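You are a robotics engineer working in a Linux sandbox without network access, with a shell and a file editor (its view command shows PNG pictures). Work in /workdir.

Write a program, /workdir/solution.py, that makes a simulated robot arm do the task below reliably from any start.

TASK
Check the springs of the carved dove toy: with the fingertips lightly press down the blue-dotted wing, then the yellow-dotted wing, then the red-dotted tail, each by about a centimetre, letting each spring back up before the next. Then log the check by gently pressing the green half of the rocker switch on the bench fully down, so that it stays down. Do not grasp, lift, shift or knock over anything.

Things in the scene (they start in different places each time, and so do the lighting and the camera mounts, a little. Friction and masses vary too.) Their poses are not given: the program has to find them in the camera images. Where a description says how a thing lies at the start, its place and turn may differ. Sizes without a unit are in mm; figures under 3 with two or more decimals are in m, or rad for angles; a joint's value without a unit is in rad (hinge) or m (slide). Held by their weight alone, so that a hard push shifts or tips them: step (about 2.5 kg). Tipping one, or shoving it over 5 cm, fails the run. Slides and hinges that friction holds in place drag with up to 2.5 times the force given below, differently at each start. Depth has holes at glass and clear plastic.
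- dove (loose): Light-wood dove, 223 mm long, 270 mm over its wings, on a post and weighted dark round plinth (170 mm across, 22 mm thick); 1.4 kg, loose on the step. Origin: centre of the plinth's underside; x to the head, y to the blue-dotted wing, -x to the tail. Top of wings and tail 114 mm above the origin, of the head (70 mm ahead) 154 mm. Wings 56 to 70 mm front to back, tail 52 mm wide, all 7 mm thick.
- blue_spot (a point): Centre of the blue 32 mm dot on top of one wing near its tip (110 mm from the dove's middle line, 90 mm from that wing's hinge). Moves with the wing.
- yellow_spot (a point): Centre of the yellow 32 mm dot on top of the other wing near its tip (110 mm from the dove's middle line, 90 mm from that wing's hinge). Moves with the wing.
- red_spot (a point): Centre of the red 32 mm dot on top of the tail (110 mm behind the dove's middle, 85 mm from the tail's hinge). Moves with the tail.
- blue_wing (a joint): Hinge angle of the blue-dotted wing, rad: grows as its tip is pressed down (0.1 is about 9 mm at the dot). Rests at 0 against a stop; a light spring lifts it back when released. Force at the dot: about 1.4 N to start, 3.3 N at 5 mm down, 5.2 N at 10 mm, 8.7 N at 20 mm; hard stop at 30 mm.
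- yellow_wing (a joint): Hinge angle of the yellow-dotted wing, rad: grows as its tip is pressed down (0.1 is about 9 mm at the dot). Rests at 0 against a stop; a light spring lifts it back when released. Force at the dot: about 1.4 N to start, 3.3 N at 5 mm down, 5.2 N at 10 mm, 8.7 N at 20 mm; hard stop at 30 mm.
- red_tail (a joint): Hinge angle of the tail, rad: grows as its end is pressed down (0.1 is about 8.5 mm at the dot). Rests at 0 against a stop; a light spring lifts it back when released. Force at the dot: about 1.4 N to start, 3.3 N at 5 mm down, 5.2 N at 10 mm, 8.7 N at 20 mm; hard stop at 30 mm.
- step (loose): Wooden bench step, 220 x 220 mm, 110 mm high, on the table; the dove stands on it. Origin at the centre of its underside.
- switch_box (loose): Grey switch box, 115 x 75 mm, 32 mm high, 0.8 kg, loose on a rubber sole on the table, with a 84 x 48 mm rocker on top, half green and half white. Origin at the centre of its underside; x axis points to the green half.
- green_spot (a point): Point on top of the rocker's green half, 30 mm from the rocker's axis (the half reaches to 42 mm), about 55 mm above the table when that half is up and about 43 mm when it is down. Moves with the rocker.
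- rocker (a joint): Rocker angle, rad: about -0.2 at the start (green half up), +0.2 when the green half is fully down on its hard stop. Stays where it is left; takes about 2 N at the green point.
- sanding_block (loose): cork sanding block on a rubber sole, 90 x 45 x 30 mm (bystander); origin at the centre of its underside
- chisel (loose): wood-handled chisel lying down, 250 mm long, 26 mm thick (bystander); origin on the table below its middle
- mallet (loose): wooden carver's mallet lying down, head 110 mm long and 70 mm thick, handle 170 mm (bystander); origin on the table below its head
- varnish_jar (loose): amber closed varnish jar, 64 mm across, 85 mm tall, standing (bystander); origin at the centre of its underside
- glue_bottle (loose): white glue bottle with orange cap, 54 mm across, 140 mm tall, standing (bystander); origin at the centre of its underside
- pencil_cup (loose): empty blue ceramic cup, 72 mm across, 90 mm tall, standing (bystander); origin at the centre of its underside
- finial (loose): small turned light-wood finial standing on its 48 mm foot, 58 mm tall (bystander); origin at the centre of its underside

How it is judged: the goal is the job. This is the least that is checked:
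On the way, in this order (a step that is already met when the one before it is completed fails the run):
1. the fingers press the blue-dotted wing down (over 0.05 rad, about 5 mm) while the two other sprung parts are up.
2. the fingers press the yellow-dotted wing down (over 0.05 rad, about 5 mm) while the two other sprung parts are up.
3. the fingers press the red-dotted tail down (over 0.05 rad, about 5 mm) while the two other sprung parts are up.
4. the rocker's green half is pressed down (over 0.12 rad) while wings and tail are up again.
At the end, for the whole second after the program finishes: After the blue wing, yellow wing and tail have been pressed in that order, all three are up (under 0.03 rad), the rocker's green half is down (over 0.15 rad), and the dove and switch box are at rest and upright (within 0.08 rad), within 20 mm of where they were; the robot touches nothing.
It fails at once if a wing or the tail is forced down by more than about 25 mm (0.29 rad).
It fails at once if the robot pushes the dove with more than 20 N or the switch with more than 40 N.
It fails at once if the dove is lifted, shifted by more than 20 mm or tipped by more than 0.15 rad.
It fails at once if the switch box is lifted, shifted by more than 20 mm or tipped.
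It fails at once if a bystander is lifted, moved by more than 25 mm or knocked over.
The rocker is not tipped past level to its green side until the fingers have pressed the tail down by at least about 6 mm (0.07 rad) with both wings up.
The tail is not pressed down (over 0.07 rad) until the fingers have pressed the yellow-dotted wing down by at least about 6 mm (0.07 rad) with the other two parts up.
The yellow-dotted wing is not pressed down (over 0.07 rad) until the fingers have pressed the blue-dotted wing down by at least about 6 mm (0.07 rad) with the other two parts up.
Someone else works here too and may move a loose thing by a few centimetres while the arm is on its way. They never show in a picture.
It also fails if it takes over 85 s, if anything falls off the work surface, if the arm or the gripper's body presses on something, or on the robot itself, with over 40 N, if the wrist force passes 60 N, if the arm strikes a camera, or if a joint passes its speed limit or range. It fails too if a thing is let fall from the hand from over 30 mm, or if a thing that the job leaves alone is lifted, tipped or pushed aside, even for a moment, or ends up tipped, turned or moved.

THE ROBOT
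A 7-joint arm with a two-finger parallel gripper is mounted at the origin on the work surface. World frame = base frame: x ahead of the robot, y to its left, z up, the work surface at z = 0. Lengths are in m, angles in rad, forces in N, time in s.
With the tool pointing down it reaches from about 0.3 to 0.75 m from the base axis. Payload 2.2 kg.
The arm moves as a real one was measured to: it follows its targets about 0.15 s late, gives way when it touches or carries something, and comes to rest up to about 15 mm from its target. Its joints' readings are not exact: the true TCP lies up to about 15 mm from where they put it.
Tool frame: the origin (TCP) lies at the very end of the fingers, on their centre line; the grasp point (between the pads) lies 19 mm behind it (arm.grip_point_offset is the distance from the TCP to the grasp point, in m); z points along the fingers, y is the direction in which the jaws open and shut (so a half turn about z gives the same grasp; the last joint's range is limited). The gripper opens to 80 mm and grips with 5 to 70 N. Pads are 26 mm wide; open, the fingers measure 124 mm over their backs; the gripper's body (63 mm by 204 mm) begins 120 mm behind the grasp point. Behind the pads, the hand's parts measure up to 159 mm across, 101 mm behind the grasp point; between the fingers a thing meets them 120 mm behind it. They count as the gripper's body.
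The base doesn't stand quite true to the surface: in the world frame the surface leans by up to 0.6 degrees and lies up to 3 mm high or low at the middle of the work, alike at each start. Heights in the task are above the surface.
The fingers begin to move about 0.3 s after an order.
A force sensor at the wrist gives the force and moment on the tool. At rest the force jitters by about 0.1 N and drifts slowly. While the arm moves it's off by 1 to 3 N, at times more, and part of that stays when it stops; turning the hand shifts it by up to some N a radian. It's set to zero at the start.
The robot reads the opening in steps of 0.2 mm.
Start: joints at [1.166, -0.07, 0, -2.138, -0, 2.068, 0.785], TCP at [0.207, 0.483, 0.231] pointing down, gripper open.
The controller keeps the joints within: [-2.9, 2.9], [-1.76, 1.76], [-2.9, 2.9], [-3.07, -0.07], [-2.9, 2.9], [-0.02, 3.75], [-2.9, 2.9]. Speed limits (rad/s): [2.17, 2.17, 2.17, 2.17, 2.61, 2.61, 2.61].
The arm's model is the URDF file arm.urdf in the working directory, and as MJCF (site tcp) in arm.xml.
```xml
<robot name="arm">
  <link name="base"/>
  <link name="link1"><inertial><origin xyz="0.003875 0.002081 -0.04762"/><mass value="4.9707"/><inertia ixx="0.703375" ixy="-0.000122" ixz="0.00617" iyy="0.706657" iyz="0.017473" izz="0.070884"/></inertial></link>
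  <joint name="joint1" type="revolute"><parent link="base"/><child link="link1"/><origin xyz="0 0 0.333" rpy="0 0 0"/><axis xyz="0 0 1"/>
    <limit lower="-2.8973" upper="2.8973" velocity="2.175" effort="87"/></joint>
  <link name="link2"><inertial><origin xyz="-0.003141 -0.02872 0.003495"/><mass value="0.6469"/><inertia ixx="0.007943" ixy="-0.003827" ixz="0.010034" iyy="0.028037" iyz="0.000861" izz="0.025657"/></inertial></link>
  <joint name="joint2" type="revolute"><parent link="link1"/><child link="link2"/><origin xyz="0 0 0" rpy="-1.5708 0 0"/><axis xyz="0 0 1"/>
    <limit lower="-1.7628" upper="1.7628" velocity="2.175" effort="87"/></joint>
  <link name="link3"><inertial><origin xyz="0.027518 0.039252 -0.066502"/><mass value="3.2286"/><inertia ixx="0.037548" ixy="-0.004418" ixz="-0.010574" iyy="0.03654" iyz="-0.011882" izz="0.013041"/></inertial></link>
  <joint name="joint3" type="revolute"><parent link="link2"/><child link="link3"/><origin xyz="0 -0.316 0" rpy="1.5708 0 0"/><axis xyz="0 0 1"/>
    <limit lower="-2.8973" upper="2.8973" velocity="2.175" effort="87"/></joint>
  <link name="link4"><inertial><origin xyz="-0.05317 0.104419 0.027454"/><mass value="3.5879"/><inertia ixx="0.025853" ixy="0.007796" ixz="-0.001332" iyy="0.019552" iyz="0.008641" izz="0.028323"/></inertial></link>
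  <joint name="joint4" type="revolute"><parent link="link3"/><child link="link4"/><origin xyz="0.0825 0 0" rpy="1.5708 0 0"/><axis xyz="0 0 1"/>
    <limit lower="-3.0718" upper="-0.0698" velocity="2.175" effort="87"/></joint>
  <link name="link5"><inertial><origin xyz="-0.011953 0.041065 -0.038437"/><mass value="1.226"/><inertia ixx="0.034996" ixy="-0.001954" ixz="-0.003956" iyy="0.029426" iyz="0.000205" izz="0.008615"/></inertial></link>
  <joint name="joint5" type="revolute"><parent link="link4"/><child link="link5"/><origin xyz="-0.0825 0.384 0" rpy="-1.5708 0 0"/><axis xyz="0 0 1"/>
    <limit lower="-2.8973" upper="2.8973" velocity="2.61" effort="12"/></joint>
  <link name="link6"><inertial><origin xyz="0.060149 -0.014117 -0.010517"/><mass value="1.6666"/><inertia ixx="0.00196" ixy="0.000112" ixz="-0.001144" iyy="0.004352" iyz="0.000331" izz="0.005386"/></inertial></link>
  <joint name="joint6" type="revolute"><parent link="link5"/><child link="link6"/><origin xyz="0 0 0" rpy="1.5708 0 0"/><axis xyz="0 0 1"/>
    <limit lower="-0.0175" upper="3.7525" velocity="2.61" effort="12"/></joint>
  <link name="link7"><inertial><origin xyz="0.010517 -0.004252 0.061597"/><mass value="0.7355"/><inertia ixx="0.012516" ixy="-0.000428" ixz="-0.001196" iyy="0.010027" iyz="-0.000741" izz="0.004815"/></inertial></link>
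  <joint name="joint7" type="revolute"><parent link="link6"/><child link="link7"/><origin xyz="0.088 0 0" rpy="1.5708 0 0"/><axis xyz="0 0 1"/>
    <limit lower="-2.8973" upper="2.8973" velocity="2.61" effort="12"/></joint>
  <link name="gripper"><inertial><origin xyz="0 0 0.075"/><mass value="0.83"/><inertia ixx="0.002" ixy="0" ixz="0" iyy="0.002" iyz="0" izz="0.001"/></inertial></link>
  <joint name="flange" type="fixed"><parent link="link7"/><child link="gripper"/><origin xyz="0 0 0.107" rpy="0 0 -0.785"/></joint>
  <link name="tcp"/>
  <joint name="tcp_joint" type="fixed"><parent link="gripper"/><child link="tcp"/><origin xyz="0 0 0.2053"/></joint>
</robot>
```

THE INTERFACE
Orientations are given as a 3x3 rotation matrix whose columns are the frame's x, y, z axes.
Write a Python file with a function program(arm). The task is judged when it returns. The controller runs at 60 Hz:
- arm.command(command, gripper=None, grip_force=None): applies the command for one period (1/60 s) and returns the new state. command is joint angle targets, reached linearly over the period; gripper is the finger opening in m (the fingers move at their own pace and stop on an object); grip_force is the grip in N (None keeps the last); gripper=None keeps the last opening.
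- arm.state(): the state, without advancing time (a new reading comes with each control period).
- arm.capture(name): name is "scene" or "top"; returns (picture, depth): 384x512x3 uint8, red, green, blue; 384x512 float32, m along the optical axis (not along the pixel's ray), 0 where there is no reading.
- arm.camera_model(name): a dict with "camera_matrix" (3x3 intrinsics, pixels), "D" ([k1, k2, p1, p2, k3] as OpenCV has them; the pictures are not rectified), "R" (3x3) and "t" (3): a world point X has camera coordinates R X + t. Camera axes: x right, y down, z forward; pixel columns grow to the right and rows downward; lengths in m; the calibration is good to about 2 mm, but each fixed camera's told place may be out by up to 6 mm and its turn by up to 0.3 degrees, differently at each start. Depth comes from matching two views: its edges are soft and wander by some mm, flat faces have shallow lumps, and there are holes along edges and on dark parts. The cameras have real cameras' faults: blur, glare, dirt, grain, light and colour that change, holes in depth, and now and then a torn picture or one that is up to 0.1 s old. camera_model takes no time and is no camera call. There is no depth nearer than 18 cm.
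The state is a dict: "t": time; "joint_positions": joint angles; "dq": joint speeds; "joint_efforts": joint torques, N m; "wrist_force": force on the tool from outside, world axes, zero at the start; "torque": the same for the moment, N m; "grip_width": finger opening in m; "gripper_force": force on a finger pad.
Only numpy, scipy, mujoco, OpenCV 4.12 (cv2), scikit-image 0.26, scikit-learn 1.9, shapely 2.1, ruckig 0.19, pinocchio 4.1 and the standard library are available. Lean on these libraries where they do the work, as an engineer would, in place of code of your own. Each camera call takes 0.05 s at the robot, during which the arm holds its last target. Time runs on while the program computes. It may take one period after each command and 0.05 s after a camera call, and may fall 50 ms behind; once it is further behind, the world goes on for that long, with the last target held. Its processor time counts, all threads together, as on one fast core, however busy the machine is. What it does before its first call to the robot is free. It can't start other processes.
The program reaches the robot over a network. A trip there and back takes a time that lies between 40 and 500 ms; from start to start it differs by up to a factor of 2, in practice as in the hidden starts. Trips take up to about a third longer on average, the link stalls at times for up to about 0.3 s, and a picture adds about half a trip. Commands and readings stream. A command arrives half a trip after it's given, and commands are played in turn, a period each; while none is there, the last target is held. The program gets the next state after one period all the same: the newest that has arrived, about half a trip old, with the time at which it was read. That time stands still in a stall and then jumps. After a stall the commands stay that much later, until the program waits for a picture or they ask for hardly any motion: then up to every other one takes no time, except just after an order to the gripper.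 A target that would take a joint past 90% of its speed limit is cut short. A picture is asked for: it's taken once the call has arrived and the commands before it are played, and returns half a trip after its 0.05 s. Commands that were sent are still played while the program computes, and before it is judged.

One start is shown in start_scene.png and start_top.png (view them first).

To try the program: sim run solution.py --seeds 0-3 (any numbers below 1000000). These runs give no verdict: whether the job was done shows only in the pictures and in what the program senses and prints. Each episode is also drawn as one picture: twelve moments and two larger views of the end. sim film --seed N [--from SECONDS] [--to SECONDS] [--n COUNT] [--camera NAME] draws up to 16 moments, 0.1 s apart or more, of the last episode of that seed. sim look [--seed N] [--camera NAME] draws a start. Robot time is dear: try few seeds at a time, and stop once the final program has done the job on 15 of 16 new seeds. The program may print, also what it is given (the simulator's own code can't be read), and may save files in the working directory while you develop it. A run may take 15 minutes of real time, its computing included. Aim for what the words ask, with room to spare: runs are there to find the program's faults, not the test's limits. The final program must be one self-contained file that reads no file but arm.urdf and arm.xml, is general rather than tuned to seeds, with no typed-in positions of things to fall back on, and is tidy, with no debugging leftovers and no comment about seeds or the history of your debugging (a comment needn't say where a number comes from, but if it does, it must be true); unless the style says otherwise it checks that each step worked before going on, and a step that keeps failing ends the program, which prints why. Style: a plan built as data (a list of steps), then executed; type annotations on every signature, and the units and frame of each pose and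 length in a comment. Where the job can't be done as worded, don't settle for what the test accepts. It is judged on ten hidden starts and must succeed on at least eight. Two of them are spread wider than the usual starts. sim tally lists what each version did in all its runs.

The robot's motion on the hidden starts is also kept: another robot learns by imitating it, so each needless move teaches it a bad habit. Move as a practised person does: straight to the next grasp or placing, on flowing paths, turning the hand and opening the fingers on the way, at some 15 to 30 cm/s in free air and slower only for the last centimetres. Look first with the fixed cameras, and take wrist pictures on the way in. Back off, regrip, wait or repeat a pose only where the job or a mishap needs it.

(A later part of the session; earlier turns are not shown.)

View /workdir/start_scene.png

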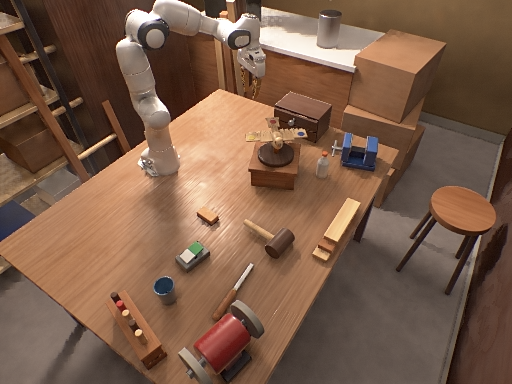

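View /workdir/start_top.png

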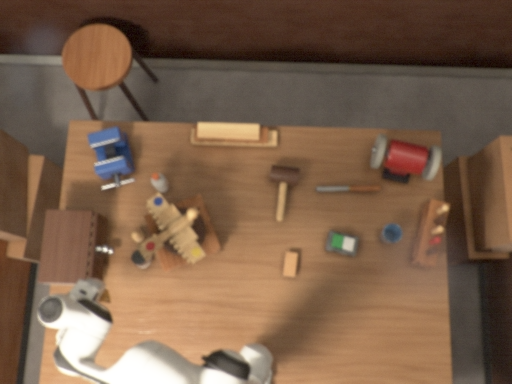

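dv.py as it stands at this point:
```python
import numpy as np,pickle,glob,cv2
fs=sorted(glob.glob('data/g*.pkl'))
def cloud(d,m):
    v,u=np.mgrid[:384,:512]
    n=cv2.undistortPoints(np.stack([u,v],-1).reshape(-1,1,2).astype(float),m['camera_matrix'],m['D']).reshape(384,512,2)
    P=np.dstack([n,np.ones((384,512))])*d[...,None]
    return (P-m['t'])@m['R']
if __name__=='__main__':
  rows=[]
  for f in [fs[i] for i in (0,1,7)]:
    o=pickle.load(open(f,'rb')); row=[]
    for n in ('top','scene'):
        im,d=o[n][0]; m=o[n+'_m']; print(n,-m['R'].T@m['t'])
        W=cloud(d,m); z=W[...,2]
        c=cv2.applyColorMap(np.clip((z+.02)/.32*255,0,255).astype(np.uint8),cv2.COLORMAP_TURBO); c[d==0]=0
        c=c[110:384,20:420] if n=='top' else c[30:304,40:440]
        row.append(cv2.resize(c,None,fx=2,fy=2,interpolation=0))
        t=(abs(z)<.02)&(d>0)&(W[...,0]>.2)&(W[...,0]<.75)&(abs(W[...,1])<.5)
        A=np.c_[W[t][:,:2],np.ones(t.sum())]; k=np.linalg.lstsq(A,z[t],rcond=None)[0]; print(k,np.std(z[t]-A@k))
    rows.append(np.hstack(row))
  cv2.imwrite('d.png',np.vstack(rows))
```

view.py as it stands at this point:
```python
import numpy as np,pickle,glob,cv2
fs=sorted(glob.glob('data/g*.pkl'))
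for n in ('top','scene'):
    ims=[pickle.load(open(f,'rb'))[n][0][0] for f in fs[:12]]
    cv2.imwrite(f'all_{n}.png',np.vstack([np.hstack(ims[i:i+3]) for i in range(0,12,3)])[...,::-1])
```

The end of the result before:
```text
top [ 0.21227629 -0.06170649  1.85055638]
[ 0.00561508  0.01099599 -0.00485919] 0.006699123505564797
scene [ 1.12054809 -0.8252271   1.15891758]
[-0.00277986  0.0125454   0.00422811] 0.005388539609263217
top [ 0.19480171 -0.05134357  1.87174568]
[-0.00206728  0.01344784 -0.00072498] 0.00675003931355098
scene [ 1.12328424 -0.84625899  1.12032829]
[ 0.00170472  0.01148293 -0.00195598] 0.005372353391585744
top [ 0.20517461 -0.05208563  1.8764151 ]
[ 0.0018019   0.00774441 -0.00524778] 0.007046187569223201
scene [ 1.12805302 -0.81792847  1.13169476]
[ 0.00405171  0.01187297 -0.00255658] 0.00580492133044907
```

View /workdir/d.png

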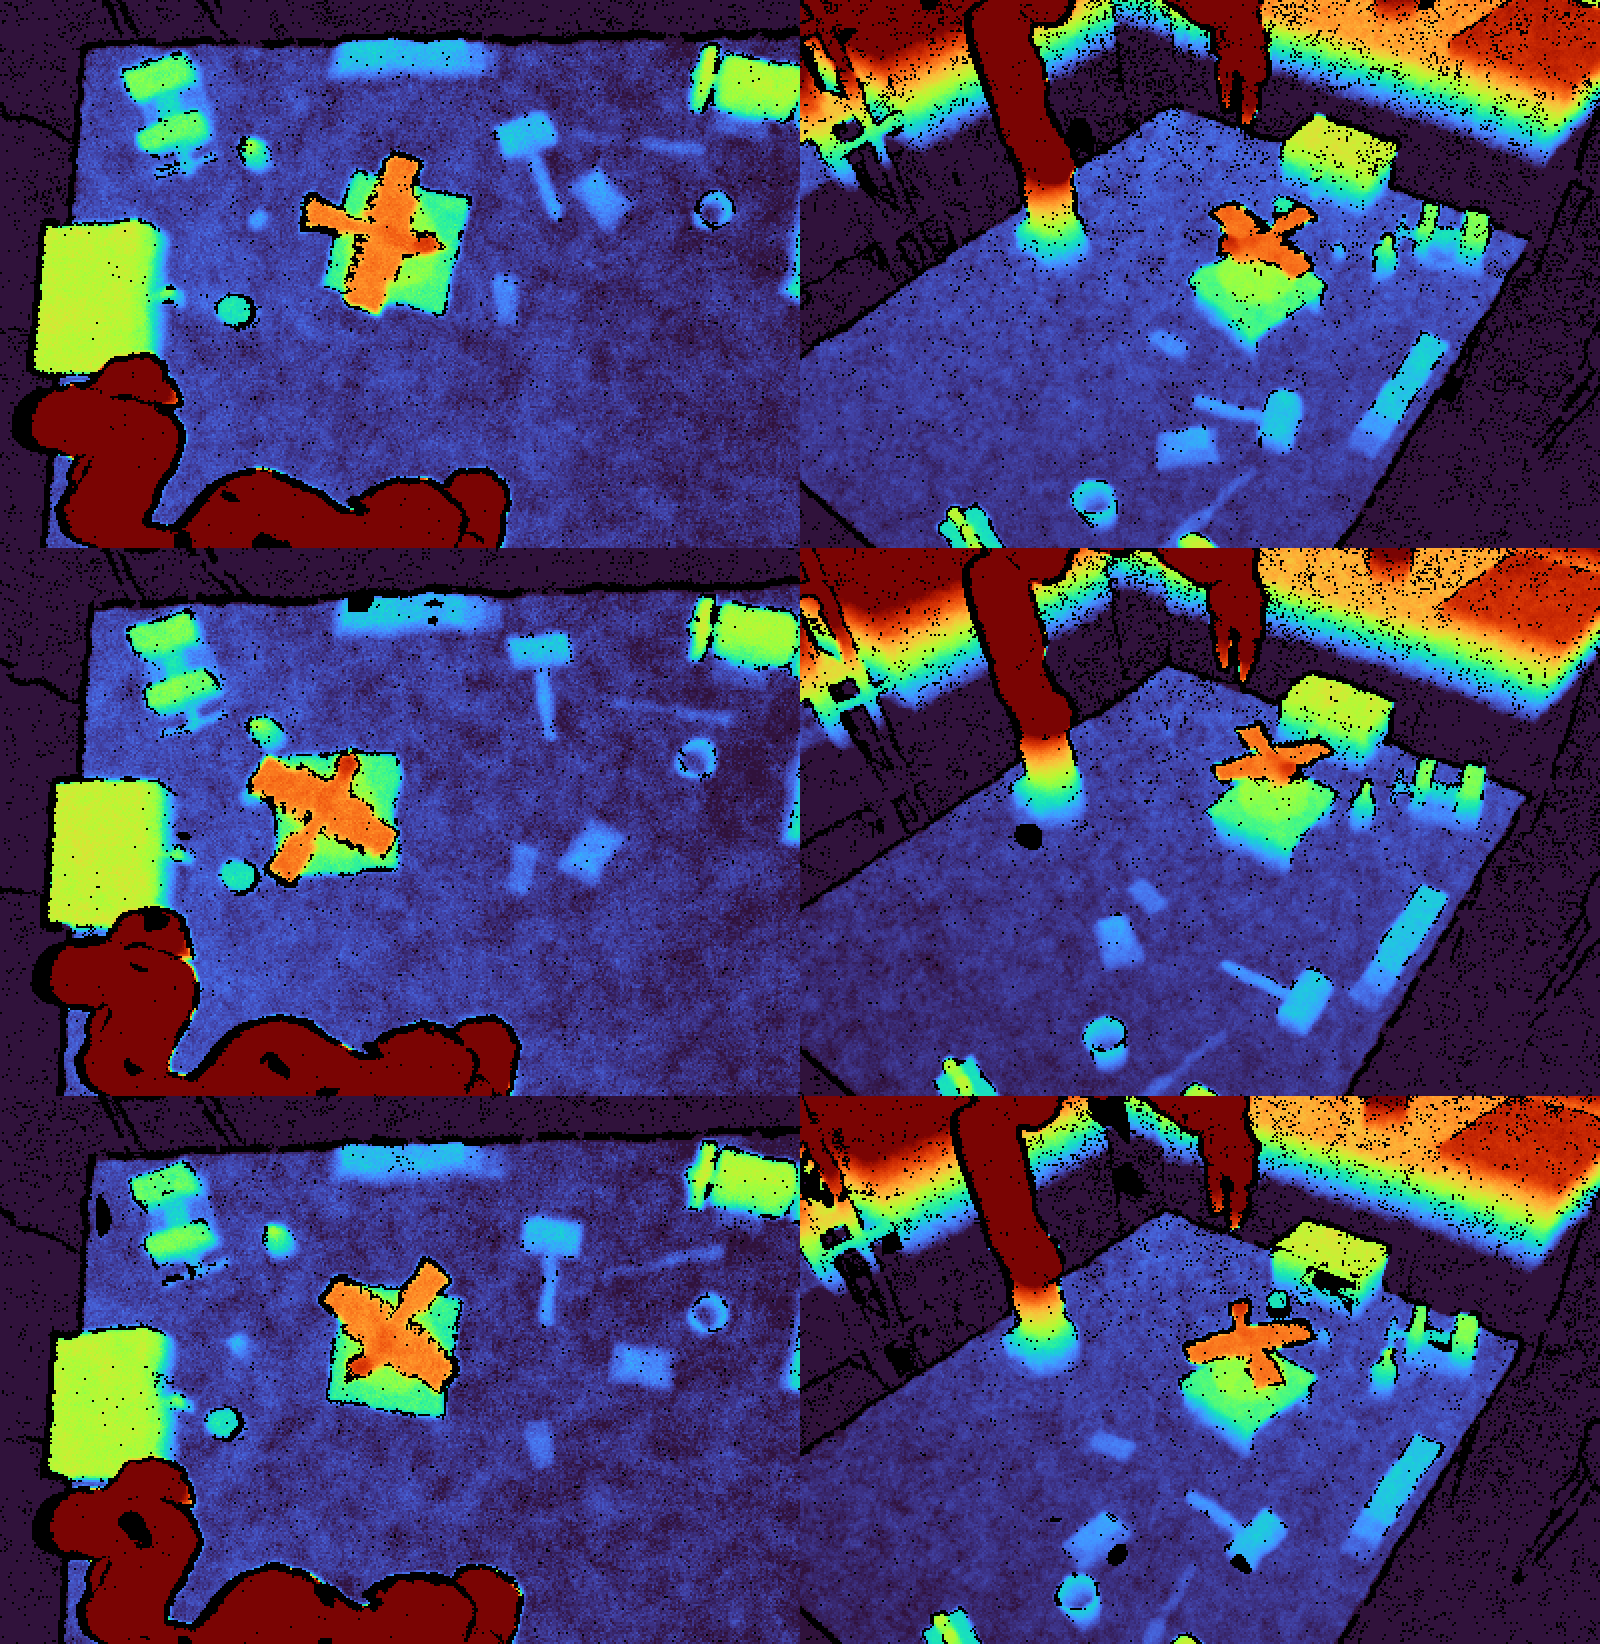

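```bash
cd /workdir; cat > rv.py <<'E'
import numpy as np,pickle,glob,cv2
from dv import cloud,fs
def plane(W,d):
    z=W[...,2]; t=(abs(z)<.025)&(d>0)&(W[...,0]>.15)&(W[...,0]<.8)&(abs(W[...,1])<.55)
    P=W[t]
    for _ in range(3):
        A=np.c_[P[:,:2],np.ones(len(P))]; k=np.linalg.lstsq(A,P[:,2],rcond=None)[0]; P=P[abs(P[:,2]-A@k)<.012]
    return k
def rect(m,k,c,h,half,res):
    g=np.arange(-half,half,res); X,Y=np.meshgrid(c[0]-g,c[1]-g,indexing='ij')
    P=np.dstack([X,Y,k[0]*X+k[1]*Y+k[2]+h])
    uv=cv2.projectPoints(P.reshape(-1,3),cv2.Rodrigues(m['R'])[0],m['t'],m['camera_matrix'],m['D'])[0].reshape(*X.shape,2).astype(np.float32)
    return uv
if __name__=='__main__':
  rows=[];rows2=[]
  for f in fs[:14]:
    o=pickle.load(open(f,'rb')); row=[];row2=[];c=None
    for n in ('top','scene'):
        im,d=o[n][0]; m=o[n+'_m']; W=cloud(d,m); k=plane(W,d); h=W[...,2]-(W[...,:2]@k[:2]+k[2])
        if c is None:
            s=(d>0)&(abs(h-.224)<.02)&(W[...,0]>.33)&(W[...,0]<.8)&(abs(W[...,1])<.5); c=np.median(W[s],0)
            f_=im.astype(float); s2=(f_[...,1]>1.25*f_[...,0])&(f_[...,1]>1.15*f_[...,2])&(abs(h-.05)<.03)&(d>0); c2=np.median(W[s2],0)
        s=(d>0)&(abs(h-.224)<.02)&(np.hypot(*(W[...,:2]-c[:2]).transpose(2,0,1))<.15)
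        print(n,np.round(k*1e3,1),np.round(np.median(h[s])*1e3,1),np.round(c,3),np.round(c2,3))
        col=cv2.applyColorMap(np.clip((h-.1)/.18*255,0,255).astype(np.uint8),cv2.COLORMAP_TURBO); col[d==0]=0
        uv=rect(m,k,c,.224,.18,.0018)
        row+=[cv2.remap(im,uv,None,cv2.INTER_CUBIC)[...,::-1],cv2.remap(col,uv,None,0)]
        uv=rect(m,k,c2,.049,.1,.001)
        col=cv2.applyColorMap(np.clip((h+.01)/.08*255,0,255).astype(np.uint8),cv2.COLORMAP_TURBO); col[d==0]=0
        row2+=[cv2.remap(im,uv,None,cv2.INTER_CUBIC)[...,::-1],cv2.remap(col,uv,None,0)]
    rows.append(np.hstack(row));rows2.append(np.hstack(row2))
  cv2.imwrite('d.png',np.hstack([np.vstack(rows[:7]),np.vstack(rows[7:])]))
  cv2.imwrite('d2.png',np.hstack([np.vstack(rows2[:7]),np.vstack(rows2[7:])]))
E
python rv.py; sim look --seed 0 --camera foo; sim look --seed 0; ls pics
```

View /workdir/d.png

View /workdir/d2.png

```text
top [ 2.1 11.7 -3.6] 221.4 [0.522 0.121 0.22 ] [ 0.632 -0.262  0.042]
scene [-6.5 14.4  5.7] 223.6 [0.522 0.121 0.22 ] [ 0.632 -0.262  0.042]
top [-2.8 15.7 -0.7] 221.4 [0.467 0.256 0.224] [ 0.382 -0.219  0.042]
scene [-0.6 13.5 -1.2] 221.8 [0.467 0.256 0.224] [ 0.382 -0.219  0.042]
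top [2.3 8.1 0.8] 223.8 [0.59  0.143 0.227] [ 0.553 -0.272  0.048]
scene [-1.  13.8  2.1] 224.0 [0.59  0.143 0.227] [ 0.553 -0.272  0.048]
top [-0.8  5.8  6. ] 220.2 [0.522 0.074 0.226] [ 0.557 -0.359  0.057]
scene [ 0.1  8.5 -4.5] 223.4 [0.522 0.074 0.226] [ 0.557 -0.359  0.057]
top [ -1.    8.4 -10.6] 223.5 [0.53  0.084 0.213] [ 0.489 -0.229  0.034]
scene [-0.9 12.1  8.3] 221.9 [0.53  0.084 0.213] [ 0.489 -0.229  0.034]
top [-1.6 11.2 -9.7] 223.2 [0.469 0.249 0.216] [ 0.537 -0.252  0.032]
scene [-0.3  6.7 -2.9] 224.8 [0.469 0.249 0.216] [ 0.537 -0.252  0.032]
top [0.8 6.4 5.4] 223.5 [ 0.52  -0.039  0.229] [ 0.482 -0.247  0.054]
scene [1.5 9.1 0.5] 222.9 [ 0.52  -0.039  0.229] [ 0.482 -0.247  0.054]
top [ 0.8  9.  -5.6] 221.7 [0.528 0.105 0.218] [ 0.476 -0.325  0.038]
scene [ 0.9 13.7 -1.7] 224.0 [0.528 0.105 0.218] [ 0.476 -0.325  0.038]
top [-0.2  8.9  1.5] 222.6 [0.553 0.218 0.226] [ 0.399 -0.325  0.05 ]
scene [  2.7   5.4 -11.9] 223.7 [0.553 0.218 0.226] [ 0.399 -0.325  0.05 ]
top [ 5.4 10.1 -5.8] 222.6 [0.593 0.033 0.22 ] [ 0.517 -0.365  0.041]
scene [-1.7 10.3 -2.9] 223.5 [0.593 0.033 0.22 ] [ 0.517 -0.365  0.041]
top [-1.7 13.  -4.7] 223.3 [0.603 0.031 0.218] [ 0.417 -0.297  0.041]
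scene [ 1.9 12.2  2.6] 221.5 [0.603 0.031 0.218] [ 0.417 -0.297  0.041]
top [-2.7  9.   1.3] 222.1 [0.564 0.069 0.222] [ 0.43  -0.366  0.045]
scene [-3.8 10.1 -1.1] 223.2 [0.564 0.069 0.222] [ 0.43  -0.366  0.045]
top [ 1.7 13.2  3.7] 222.7 [0.458 0.267 0.231] [ 0.677 -0.133  0.048]
scene [  3.    7.1 -15.6] 223.3 [0.458 0.267 0.231] [ 0.677 -0.133  0.048]
top [ 5.2 10.1  5.4] 221.8 [0.527 0.156 0.232] [ 0.472 -0.2    0.058]
scene [ 2.   9.5 -2.1] 223.1 [0.527 0.156 0.232] [ 0.472 -0.2    0.058]
picture: /workdir/pics/look_2.png
look_2.png
refused: cameras: scene, top
```

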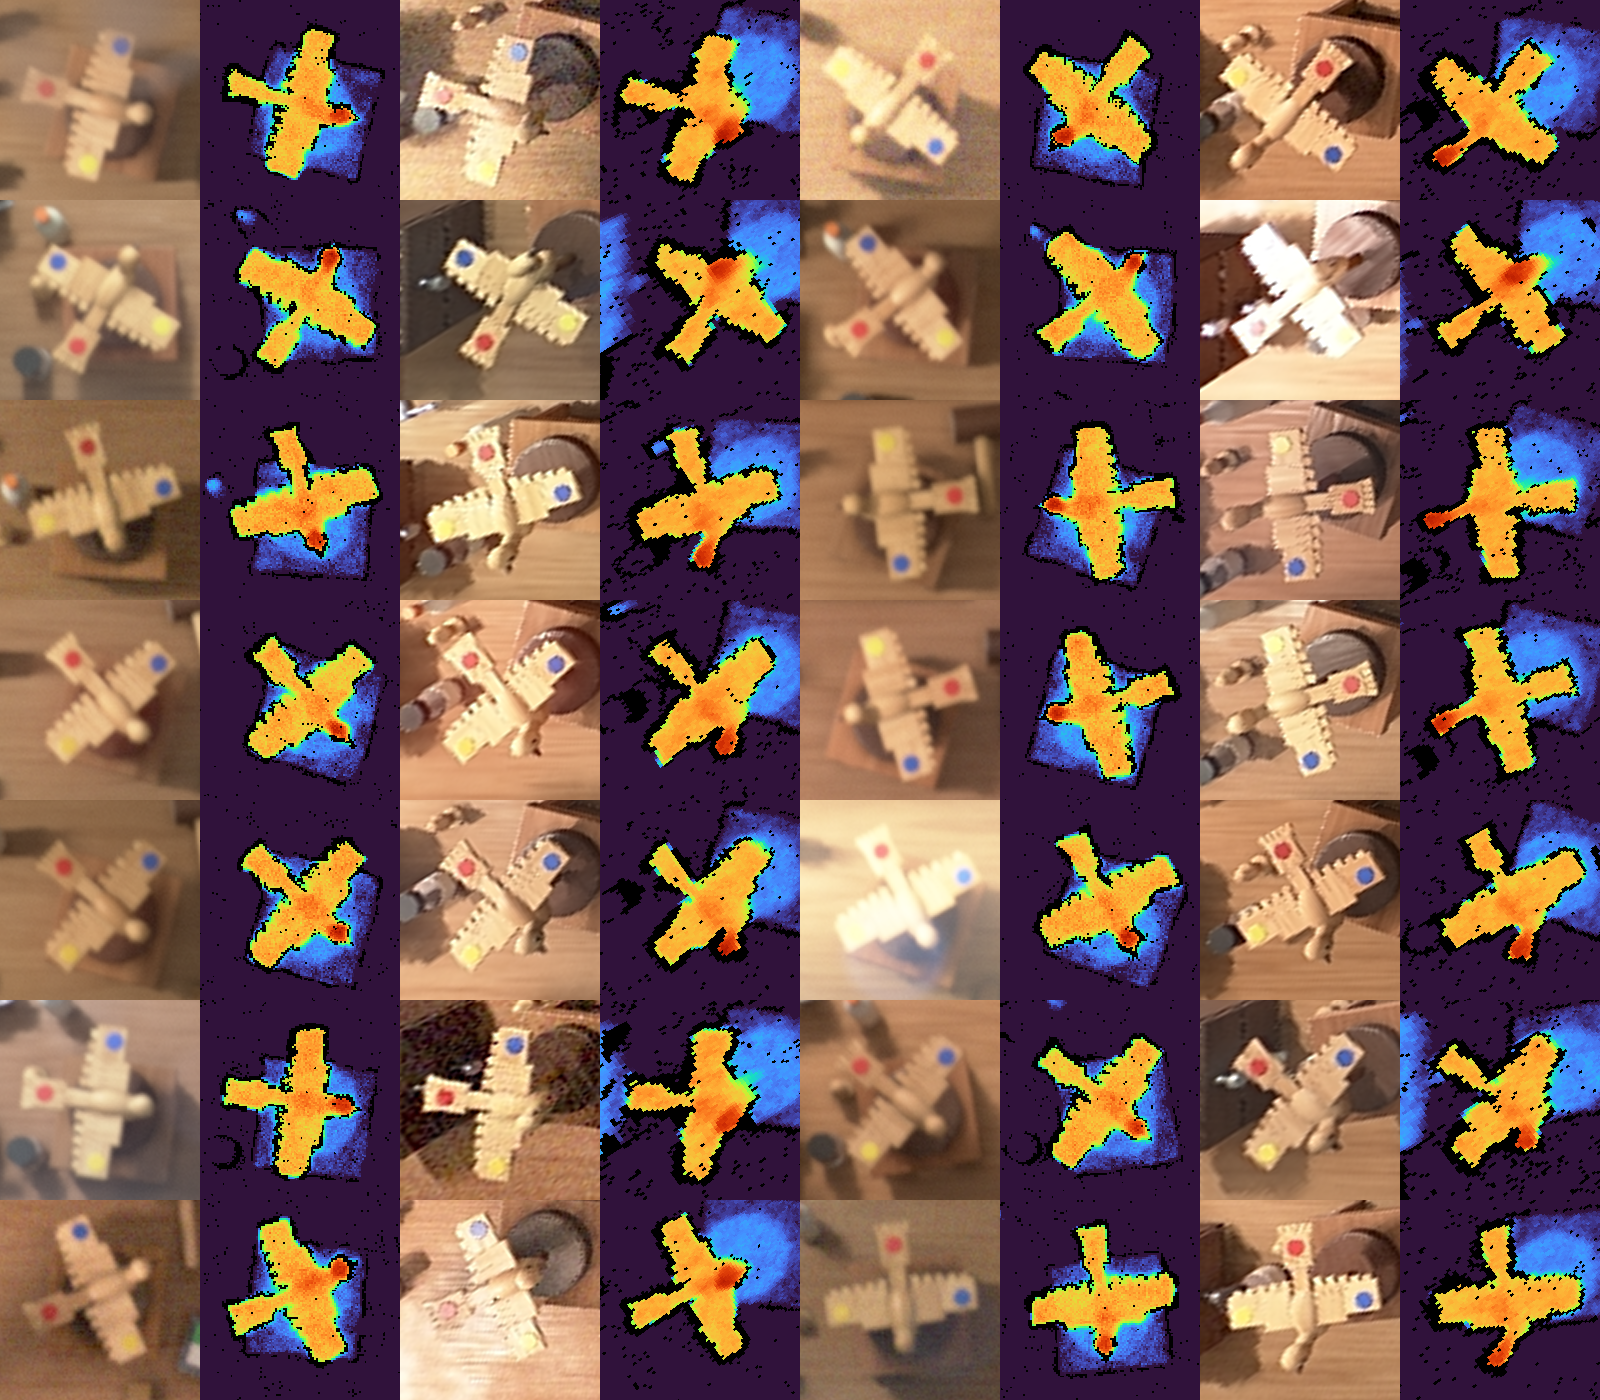

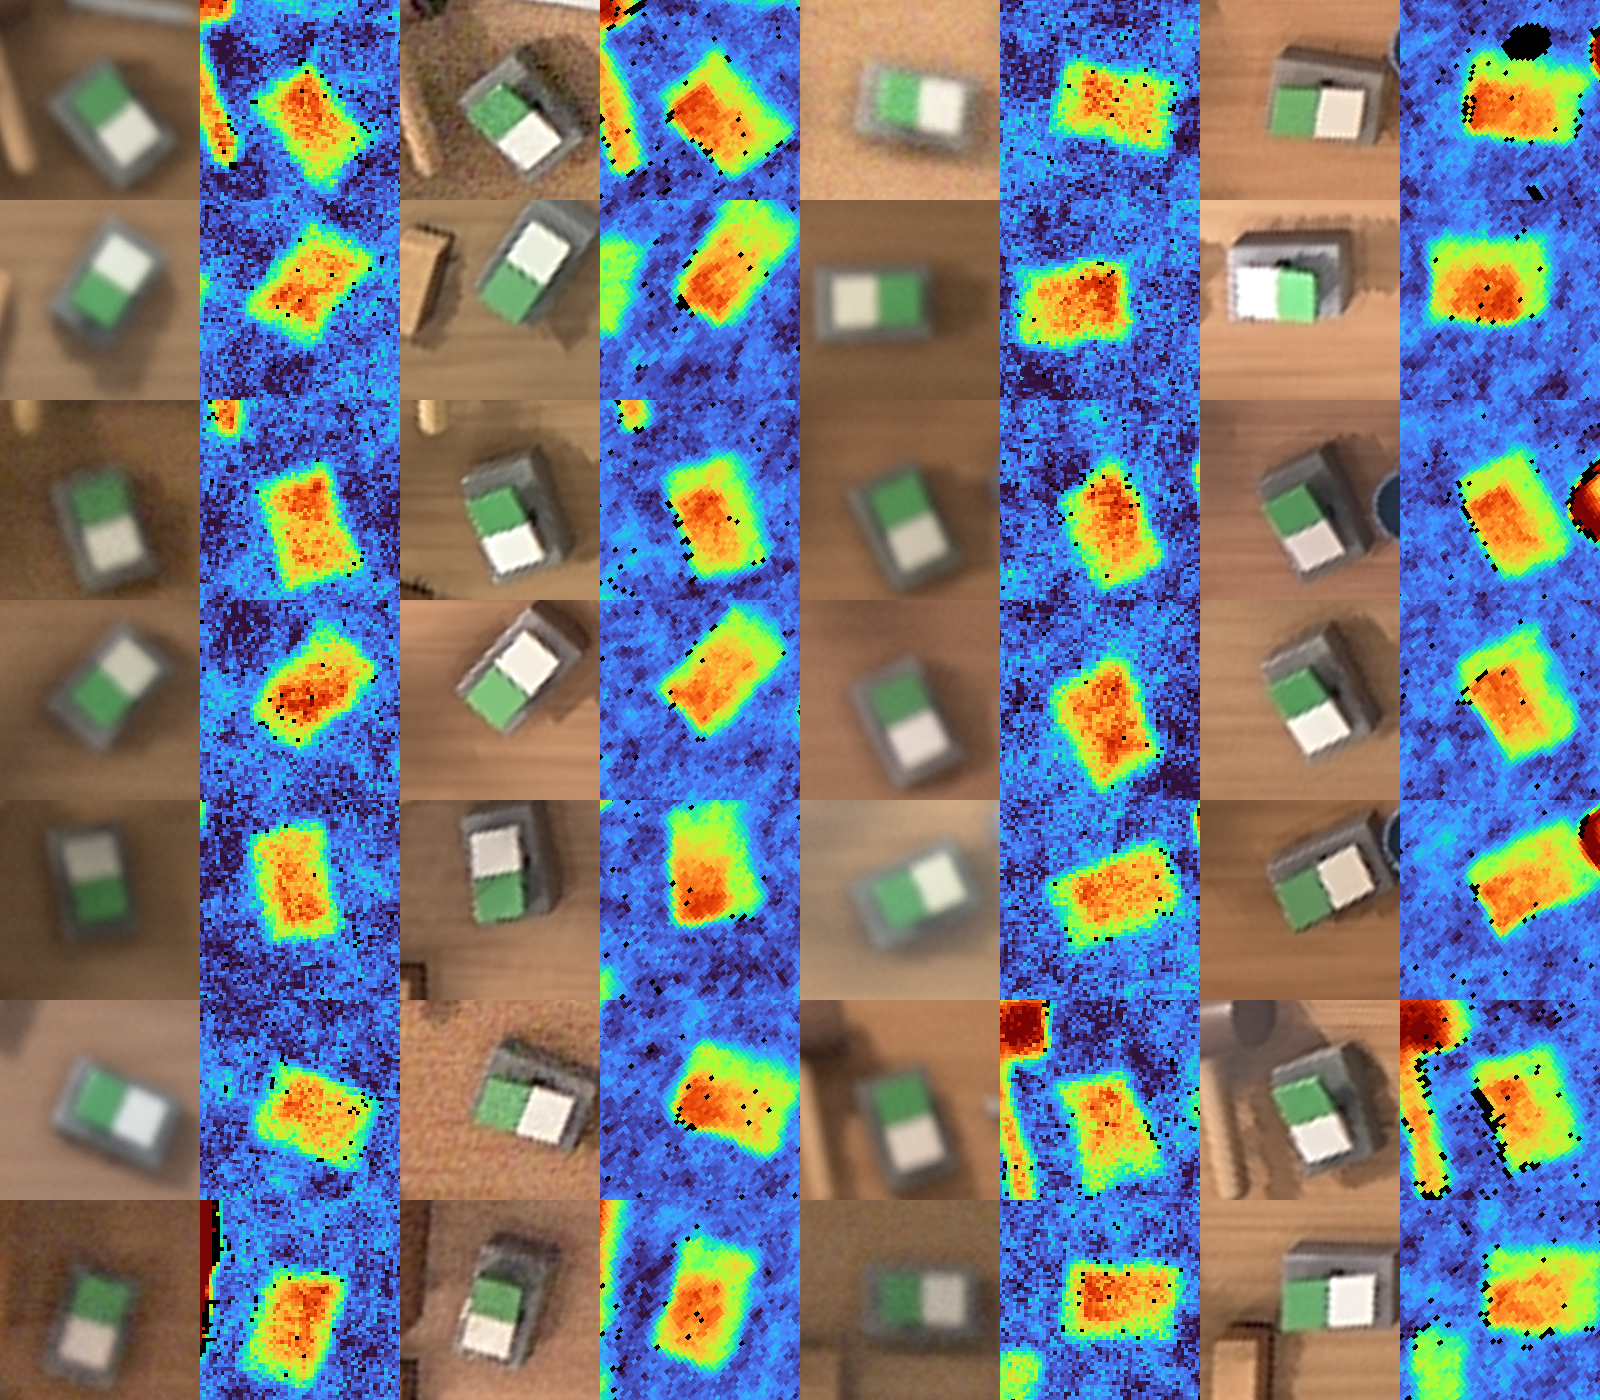

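```bash
cd /workdir; cat > tmpl.py <<'E'
# average the dove's outline in its own frame, aligned on the red and blue dots
import numpy as np,pickle,cv2
from dv import cloud,fs
from rv import plane,rect
from scipy import ndimage as ni
acc={n:[0,0,0] for n in('top','scene')}
for f in fs:
    o=pickle.load(open(f,'rb')); c=None
    ds=[o['scene'][i][1] for i in range(3)]; ok=(ds[0]>0)&(ds[1]>0)&(ds[0]<2)
    dd=(ds[0]-ds[1])[ok]; 
    for n in ('top','scene'):
        im,d=o[n][0]; m=o[n+'_m']; W=cloud(d,m); k=plane(W,d); h=(W[...,2]-(W[...,:2]@k[:2]+k[2])).astype(np.float32)
        if c is None:
            s=(d>0)&(abs(h-.224)<.02)&(W[...,0]>.33)&(W[...,0]<.8)&(abs(W[...,1])<.5); c=np.median(W[s],0)
        uv=rect(m,k,c,.224,.2,.001); I=cv2.remap(im,uv,None,cv2.INTER_CUBIC).astype(np.float32); H=cv2.remap(h,uv,None,0); V=cv2.remap(d,uv,None,0)>0
        on=ni.binary_erosion(ni.binary_closing(V&(abs(H-.224)<.02),iterations=5),iterations=6)
        pts=[]
        for F in (I[...,2]-I[...,0], I[...,0]-I[...,1]):
            G=ni.gaussian_filter(F,6); p=np.unravel_index(np.argmax(np.where(on,G,-1e9)),G.shape)
            yy,xx=np.mgrid[:400,:400]; r=np.hypot(yy-p[0],xx-p[1]); bg=np.median(F[(r>19)&(r<24)]); w=(r<22)*np.clip((F-bg)/(G[p]-bg)-.3,0,.6)
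            pts.append(np.array([(w*xx).sum(),(w*yy).sum()])/w.sum())
        L=np.linalg.norm(pts[0]-pts[1]); print(n,round(L,1),end=' ')
        if abs(L-155.6)>5: continue
        src=np.array([[90.,200],[200,310]]); a=complex(*(pts[1]-pts[0]))/complex(*(src[1]-src[0])); a/=abs(a); b=complex(*(pts[0]+pts[1])/2)-a*complex(*src.mean(0))
        M=np.array([[a.real,-a.imag,b.real],[a.imag,a.real,b.imag]])
        wp=lambda A:cv2.warpAffine(A.astype(np.float32),M,(400,400),flags=cv2.WARP_INVERSE_MAP|1)
        acc[n][0]+=wp(I); acc[n][1]+=wp(np.dstack([V&(H>.245),V&(abs(H-.22)<.025),~V])*255.); acc[n][2]+=1
    print('frame diff',dd.std().round(4),np.median(abs(dd)).round(4))
out=np.vstack([np.hstack([a[0]/a[2],a[1]/a[2]]) for a in acc.values()])[...,::-1].clip(0,255).astype(np.uint8)
out=cv2.resize(out,None,fx=2,fy=2); out[::40]//=2; out[:,::40]//=2
cv2.imwrite('d.png',out)
E
python tmpl.py
```

View /workdir/d.png

```text
top 155.5 scene 152.9 frame diff 0.0088 0.005
top 155.5 scene 155.5 frame diff 0.0088 0.005
top 156.7 scene 154.1 frame diff 0.0091 0.0051
top 155.1 scene 153.3 frame diff 0.009 0.0051
top 156.7 scene 152.8 frame diff 0.0088 0.005
top 156.3 scene 156.3 frame diff 0.0088 0.0051
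top 155.2 scene 154.5 frame diff 0.0089 0.0051
top 155.8 scene 155.9 frame diff 0.0087 0.005
top 156.0 scene 139.0 frame diff 0.0091 0.0051
top 155.4 scene 156.8 frame diff 0.0088 0.005
top 155.5 scene 154.9 frame diff 0.009 0.005
top 154.4 scene 154.9 frame diff 0.009 0.005
top 155.5 scene 156.1 frame diff 0.0094 0.0051
top 155.9 scene 154.7 frame diff 0.0094 0.0051
```

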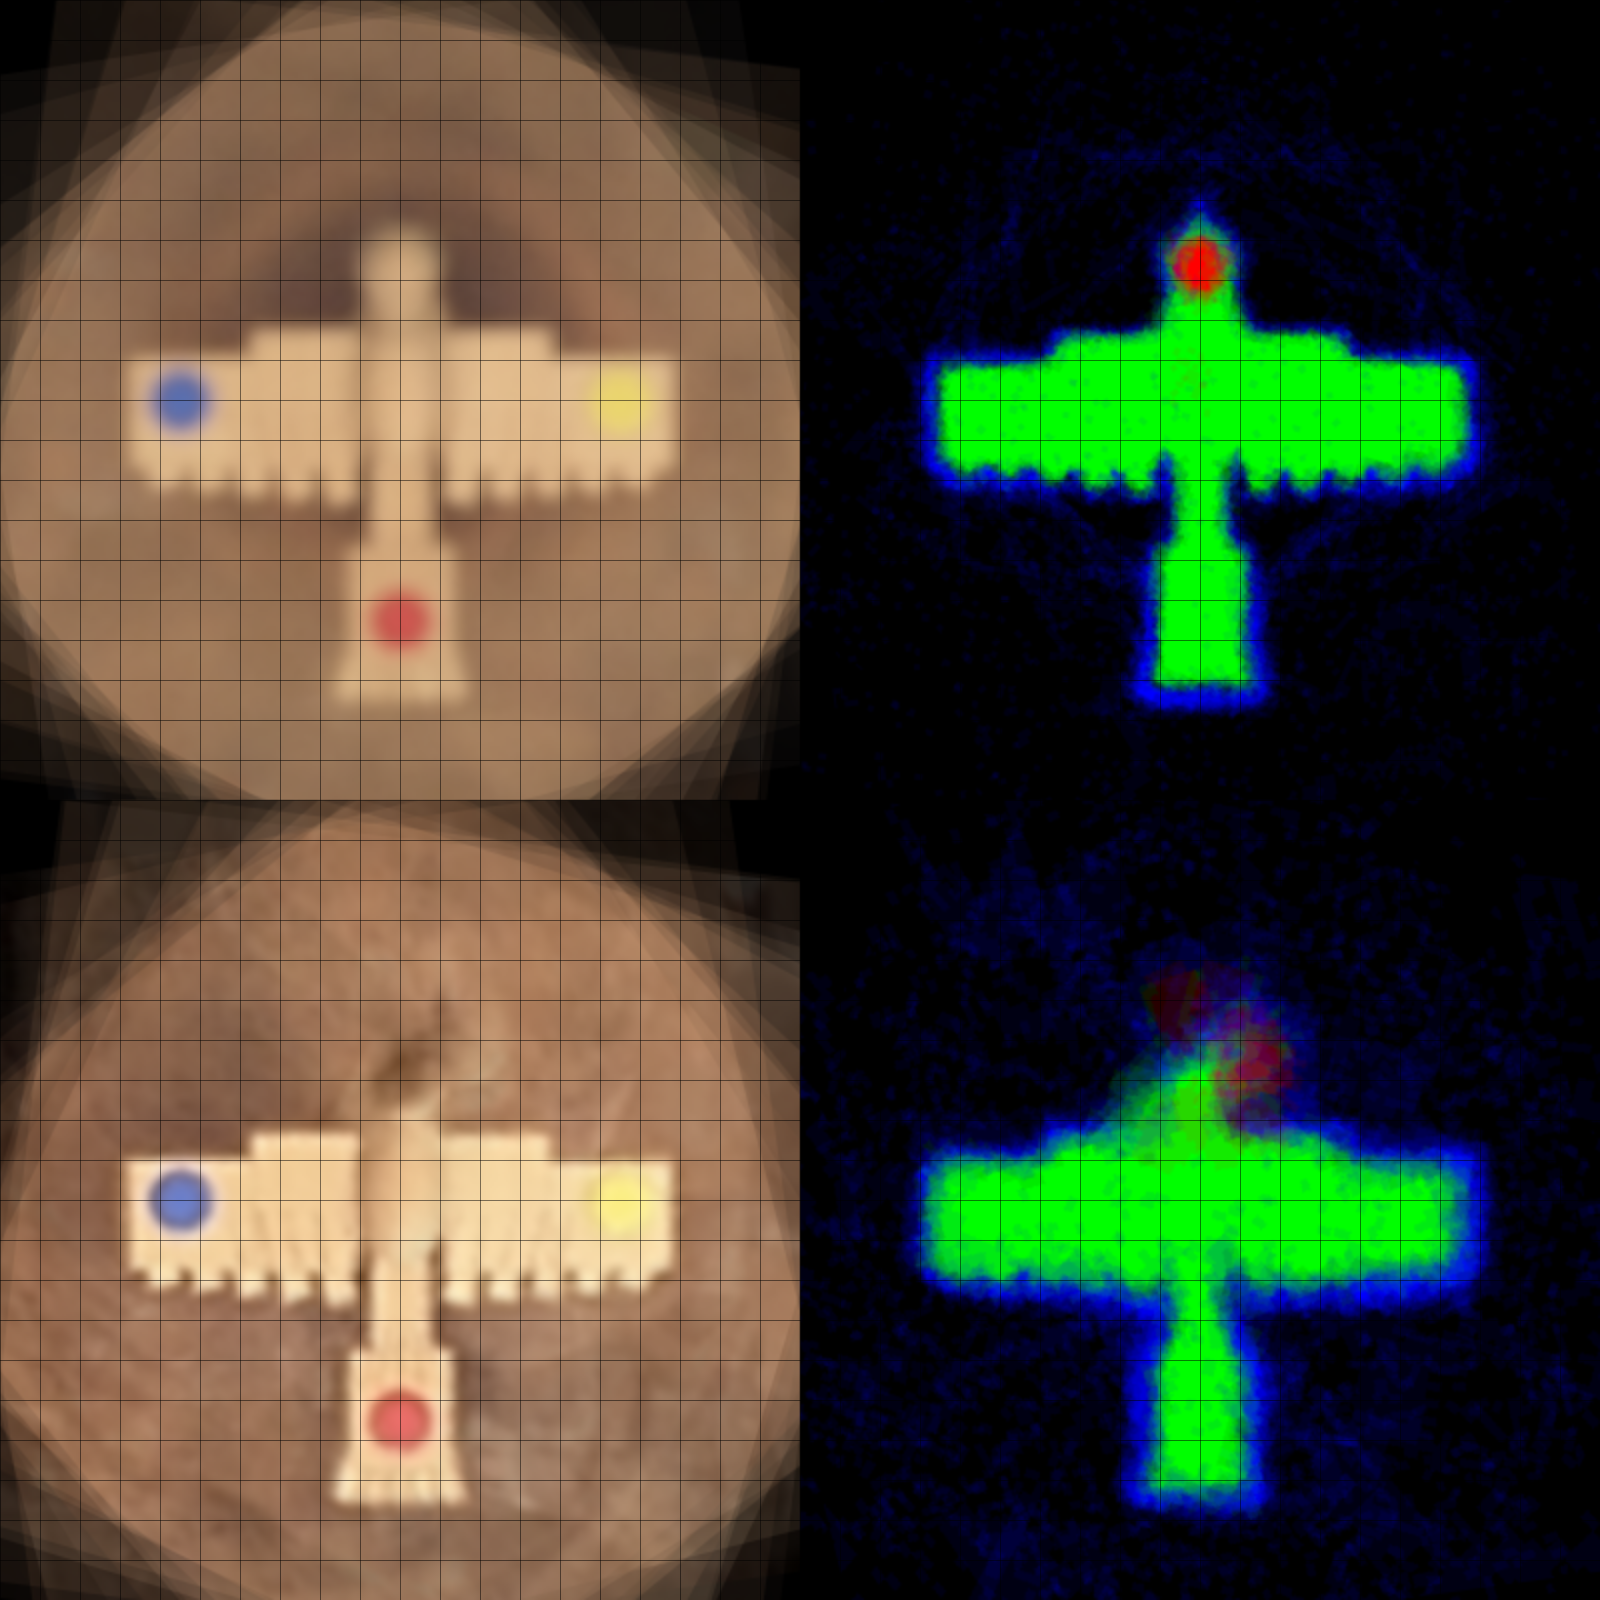

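```bash
cd /workdir; cat > perc.py <<'E'
from __future__ import annotations
from dataclasses import dataclass
from typing import Any, Callable
import cv2, mujoco, numpy as np, ruckig, shapely
from scipy.optimize import minimize
from scipy.spatial.transform import Rotation
cv2.setNumThreads(1)
Array=np.ndarray
WING_HEIGHT=0.224
class Camera:
    def __init__(self,name,model):
        self.name=name
        self.K,self.D,self.R,self.t=(np.asarray(model[k],float) for k in("camera_matrix","D","R","t"))
        self.origin=-self.R.T@self.t
        px=np.mgrid[:384,:512][::-1].reshape(2,-1).T.astype(np.float32)
        n=cv2.undistortPoints(px[:,None],self.K,self.D).reshape(384,512,2)
        self.rays=(np.dstack([n,np.ones((384,512))])@self.R).astype(np.float32)
        self.table=None
    def table_z(self,xy): return xy@self.table[:2]+self.table[2]
    def sample(self,image,centre,ax,ay,cells,cell):
        corner=centre-(ax+ay)*cell*(cells-1)/2
        H=np.column_stack([self.R@ax*cell,self.R@ay*cell,self.R@corner+self.t])
        mx,my=cv2.initUndistortRectifyMap(self.K,self.D,np.linalg.inv(H),np.eye(3),(cells,cells),cv2.CV_32FC1)
        return cv2.remap(image,mx,my,cv2.INTER_LINEAR)
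class View:
    def __init__(self,cam,pic,depth):
        self.cam=cam; self.pic=pic.astype(np.float32); self.valid=depth>0
        self.points=cam.rays*depth[...,None]+cam.origin.astype(np.float32)
        if cam.table is None:
            P=self.points[::2,::2][self.valid[::2,::2]]
            P=P[(P[:,0]>.15)&(P[:,0]<.8)&(abs(P[:,1])<.55)]; k=np.zeros(3); A=np.c_[P[:,:2],np.ones(len(P))]
            for tol in(.035,.018,.012):
                s=abs(P[:,2]-A@k)<tol; k=np.linalg.lstsq(A[s],P[s,2],rcond=None)[0]
            cam.table=k
        self.height=self.points[...,2]-cam.table_z(self.points[...,:2])
def dove_template(cell,cells):
    o=shapely.union_all([shapely.box(-.040,-.136,.022,.136),shapely.box(-.046,-.075,.035,.075),shapely.box(-.150,-.027,-.072,.027),shapely.box(-.08,-.016,.08,.016)])
    g=(np.arange(cells)-(cells-1)/2)*cell; x,y=np.meshgrid(g,g)
    d=shapely.distance(o.boundary,shapely.points(x,y))*np.where(shapely.contains_xy(o,x,y),1,-1)
    T=np.clip(d/.005,-1,1)*(d>-.02)
    T[(np.hypot(x-.06,y)<.065)&(T<0)]=0
    return T.astype(np.float32)
DT=dove_template(.004,88)
def axes(yaw): return np.array([np.cos(yaw),np.sin(yaw),0]),np.array([-np.sin(yaw),np.cos(yaw),0])
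def find_dove(v):
    on=v.valid&(abs(v.height-WING_HEIGHT)<.025); off=v.valid&(v.height<WING_HEIGHT-.04)
    F=on.astype(np.float32)-off
    P=v.points; s=on&(P[...,0]>.3)&(P[...,0]<.8)&(abs(P[...,1])<.5)
    c=np.median(P[s],0)[:2]
    def patch(p,cells):
        return v.cam.sample(F,np.r_[p[:2],v.cam.table_z(p[:2])+WING_HEIGHT],*axes(p[2]),cells,.004)
    best=(-1e9,None)
    for yaw in np.arange(0,2*np.pi,.17):
        r=cv2.matchTemplate(patch(np.r_[c,yaw],128),DT,cv2.TM_CCORR); _,m,_,l=cv2.minMaxLoc(r)
        if m>best[0]:
            ax,ay=axes(yaw); best=(m,np.r_[c+(ax*(l[0]-20)+ay*(l[1]-20))[:2]*.004,yaw])
    sc=np.array([.004,.004,.04])
    r=minimize(lambda u:-(patch(best[1]+u*sc,88)*DT).sum(),np.zeros(3),method='Nelder-Mead',options=dict(initial_simplex=np.vstack([np.zeros(3),np.eye(3)]),xatol=.05,fatol=1))
    return best[1]+r.x*sc,-r.fun/abs(DT).sum()
def find_green(v):
    f=v.pic; g=f[...,1]-(f[...,0]+f[...,2])/2; P=v.points
    ok=v.valid&(abs(v.height-.05)<.025)&(P[...,0]>.2)&(P[...,0]<.8)&(abs(P[...,1])<.6)
    G=cv2.GaussianBlur(g*ok,(0,0),3); i=np.unravel_index(G.argmax(),G.shape); c=P[i[0]-2:i[0]+3,i[1]-2:i[1]+3][ok[i[0]-2:i[0]+3,i[1]-2:i[1]+3]].mean(0)[:2]
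    F=np.dstack([g,f[...,2]]); gr=(np.arange(40)-19.5)*.003; x,y=np.meshgrid(gr,gr)
    soft=lambda a:np.clip(a/.006+.5,0,1)
    T=[soft(.021-abs(x-s*.021))*soft(.024-abs(y)) for s in(1,-1)]; m=(abs(x)<.054)&(abs(y)<.036)
    def score(p):
        ax,ay=axes(p[2]); A=v.cam.sample(F,np.r_[p[:2],v.cam.table_z(p[:2])+.049],ax*np.cos(.2)+[0,0,np.sin(.2)],ay,40,.003)
        return sum(np.corrcoef(A[...,k][m],T[k][m])[0,1] for k in(0,1))/2
    p=max((np.r_[c-.021*axes(a)[0][:2],a] for a in np.arange(0,6.28,.26)),key=score); sc=np.array([.004,.004,.1])
    r=minimize(lambda u:-score(p+u*sc),np.zeros(3),method='Nelder-Mead',options=dict(initial_simplex=np.vstack([np.zeros(3),np.eye(3)]),xatol=.05,fatol=1e-3))
    return p+r.x*sc,-r.fun
E
cat > t1.py <<'E'
from perc import *
import pickle,glob,time
np.set_printoptions(precision=3,suppress=True)
for f in sorted(glob.glob('data/g*.pkl')):
    o=pickle.load(open(f,'rb')); R={}
    for n in('top','scene'):
        t=time.time();cam=Camera(n,o[n+'_m']);t1=time.time(); R[n]=[]
        for i in range(3):
            t2=time.time();v=View(cam,*o[n][i]);t3=time.time(); a=find_dove(v);t4=time.time(); b=find_green(v); R[n].append(np.r_[a[0],a[1],b[0],b[1]])
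        R[n]=np.array(R[n]); print(n[:3],R[n][0],np.ptp(R[n],axis=0)*1e3//1)
    print('   diff',((R['top']-R['scene']).mean(0)*1e3).round(0))
print(t1-t,t3-t2,t4-t3,time.time()-t4)
E
python t1.py
```

```text
top [ 0.515  0.112  4.435  0.825  0.615 -0.276  0.695  0.961] [ 1.  0. 13. 20.  0.  0.  3.  0.]
sce [ 0.504  0.117  4.44   0.777  0.606 -0.276  0.661  0.946] [ 0.  2. 14. 20.  0.  0. 13.  7.]
   diff [ 10.  -3. -10.  66.  10.  -0.  31.  15.]
top [ 0.477  0.24   5.747  0.836  0.402 -0.229  2.581  0.949] [ 0.  0.  5. 18.  0.  0.  1.  0.]
sce [ 0.487  0.221  5.718  0.738  0.41  -0.243  2.565  0.963] [ 2.  2. 11. 11.  0.  0.  1.  0.]
   diff [ -8.  19.  31. 104.  -8.  13.  16. -14.]
top [ 0.578  0.133  3.434  0.833  0.53  -0.278  0.311  0.952] [ 0.  1.  9. 12.  0.  0. 12.  8.]
sce [ 0.575  0.134  3.445  0.778  0.522 -0.277  0.298  0.96 ] [ 1.  1.  9. 33.  0.  0.  5.  1.]
   diff [  4.   0. -18.  41.   8.  -2.  20.  -5.]
top [ 0.514  0.051  3.879  0.833  0.575 -0.373  2.434  0.953] [ 0.  0. 10.  4.  0.  0.  0.  0.]
sce [ 0.514  0.052  3.875  0.809  0.577 -0.37   2.44   0.944] [ 1.  0.  7.  5.  0.  0. 11.  3.]
   diff [-0. -1.  2. 21. -2. -3.  1.  6.]
top [ 0.517  0.066  3.994  0.847  0.511 -0.225  3.348  0.954] [ 1.  0. 10. 13.  0.  0.  5.  1.]
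sce [ 0.518  0.062  3.987  0.809  0.515 -0.226  3.376  0.954] [ 1.  2. 24. 20.  0.  0. 10.  3.]
   diff [ -2.   5.  -1.  31.  -4.   2. -27.  -2.]
top [ 0.467  0.239  4.57   0.847  0.529 -0.272  1.199  0.965] [1. 0. 9. 4. 0. 0. 1. 0.]
sce [ 0.461  0.234  4.587  0.707  0.528 -0.275  1.167  0.953] [ 3.  0. 15.  9.  0.  0. 18.  3.]
   diff [  4.   5. -13. 137.   1.   3.  41.  10.]
top [ 0.541 -0.048  5.132  0.85   0.461 -0.24   5.994  0.952] [ 1.  1.  9. 15.  0.  0.  2.  8.]
sce [ 0.548 -0.048  5.138  0.783  0.465 -0.239  5.964  0.925] [ 0.  1. 13. 10.  0.  0.  8.  6.]
   diff [-6. -0. -7. 53. -4. -2. 30. 26.]
top [ 0.514  0.127  2.458  0.855  0.474 -0.344  1.445  0.956] [ 0.  0.  7.  7.  0.  0. 17.  2.]
sce [ 0.503  0.126  2.469  0.812  0.463 -0.341  1.395  0.97 ] [ 1.  1. 16. 34.  0.  0.  0.  0.]
   diff [ 12.   1. -15.  52.  11.  -3.  50. -14.]
top [ 0.571  0.207  5.413  0.855  0.399 -0.301  4.727  0.952] [ 1.  0.  6. 14.  0.  0.  8.  1.]
sce [ 0.575  0.204  5.413  0.729  0.405 -0.301  4.777  0.893] [ 0.  0. 36. 26.  0.  0.  6.  3.]
   diff [ -4.   2.  -3. 145.  -6.   1. -43.  60.]
top [ 0.59   0.044  1.69   0.849  0.495 -0.372  0.427  0.958] [0. 0. 4. 6. 0. 0. 1. 0.]
sce [ 0.586  0.048  1.688  0.824  0.488 -0.367  0.405  0.955] [ 0.  1. 13. 13.  0.  0.  3.  0.]
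   diff [ 4. -4.  5. 17.  7. -4. 24.  3.]
top [ 0.595  0.042  1.865  0.836  0.397 -0.305  0.441  0.958] [ 1.  1. 15.  4.  0.  0.  1.  0.]
sce [ 0.603  0.039  1.876  0.815  0.406 -0.304  0.422  0.957] [ 2.  0. 14. 39.  0.  0.  3.  0.]
   diff [ -8.   3. -19.  -5.  -9.  -0.  18.   1.]
top [ 0.553  0.055  3.625  0.826  0.44  -0.385  2.029  0.959] [ 2.  1.  5. 39.  1.  0. 15. 11.]
sce [ 0.559  0.044  3.647  0.818  0.442 -0.39   2.006  0.957] [1. 0. 6. 3. 0. 0. 5. 1.]
   diff [ -5.   9. -17. -10.  -3.   5.  20.   3.]
top [ 0.451  0.253  4.036  0.821  0.655 -0.14   0.308  0.967] [ 1.  2. 19. 18.  0.  0.  4.  0.]
sce [ 0.45   0.254  4.049  0.749  0.658 -0.145  0.301  0.959] [ 1.  0. 29. 38.  0.  0.  2.  0.]
   diff [ 1. -2. -2. 51. -2.  4.  9.  8.]
top [ 0.516  0.153  3.285  0.838  0.473 -0.223  1.576  0.966] [ 1.  1.  5. 22.  0.  0. 10.  2.]
sce [ 0.517  0.146  3.28   0.78   0.47  -0.228  1.542  0.961] [ 0.  0. 24. 16.  0.  0.  3.  1.]
   diff [ 1.  6. -8. 50.  4.  6. 29.  5.]
0.02015829086303711 0.002791881561279297 0.03614401817321777 0.012228250503540039
```

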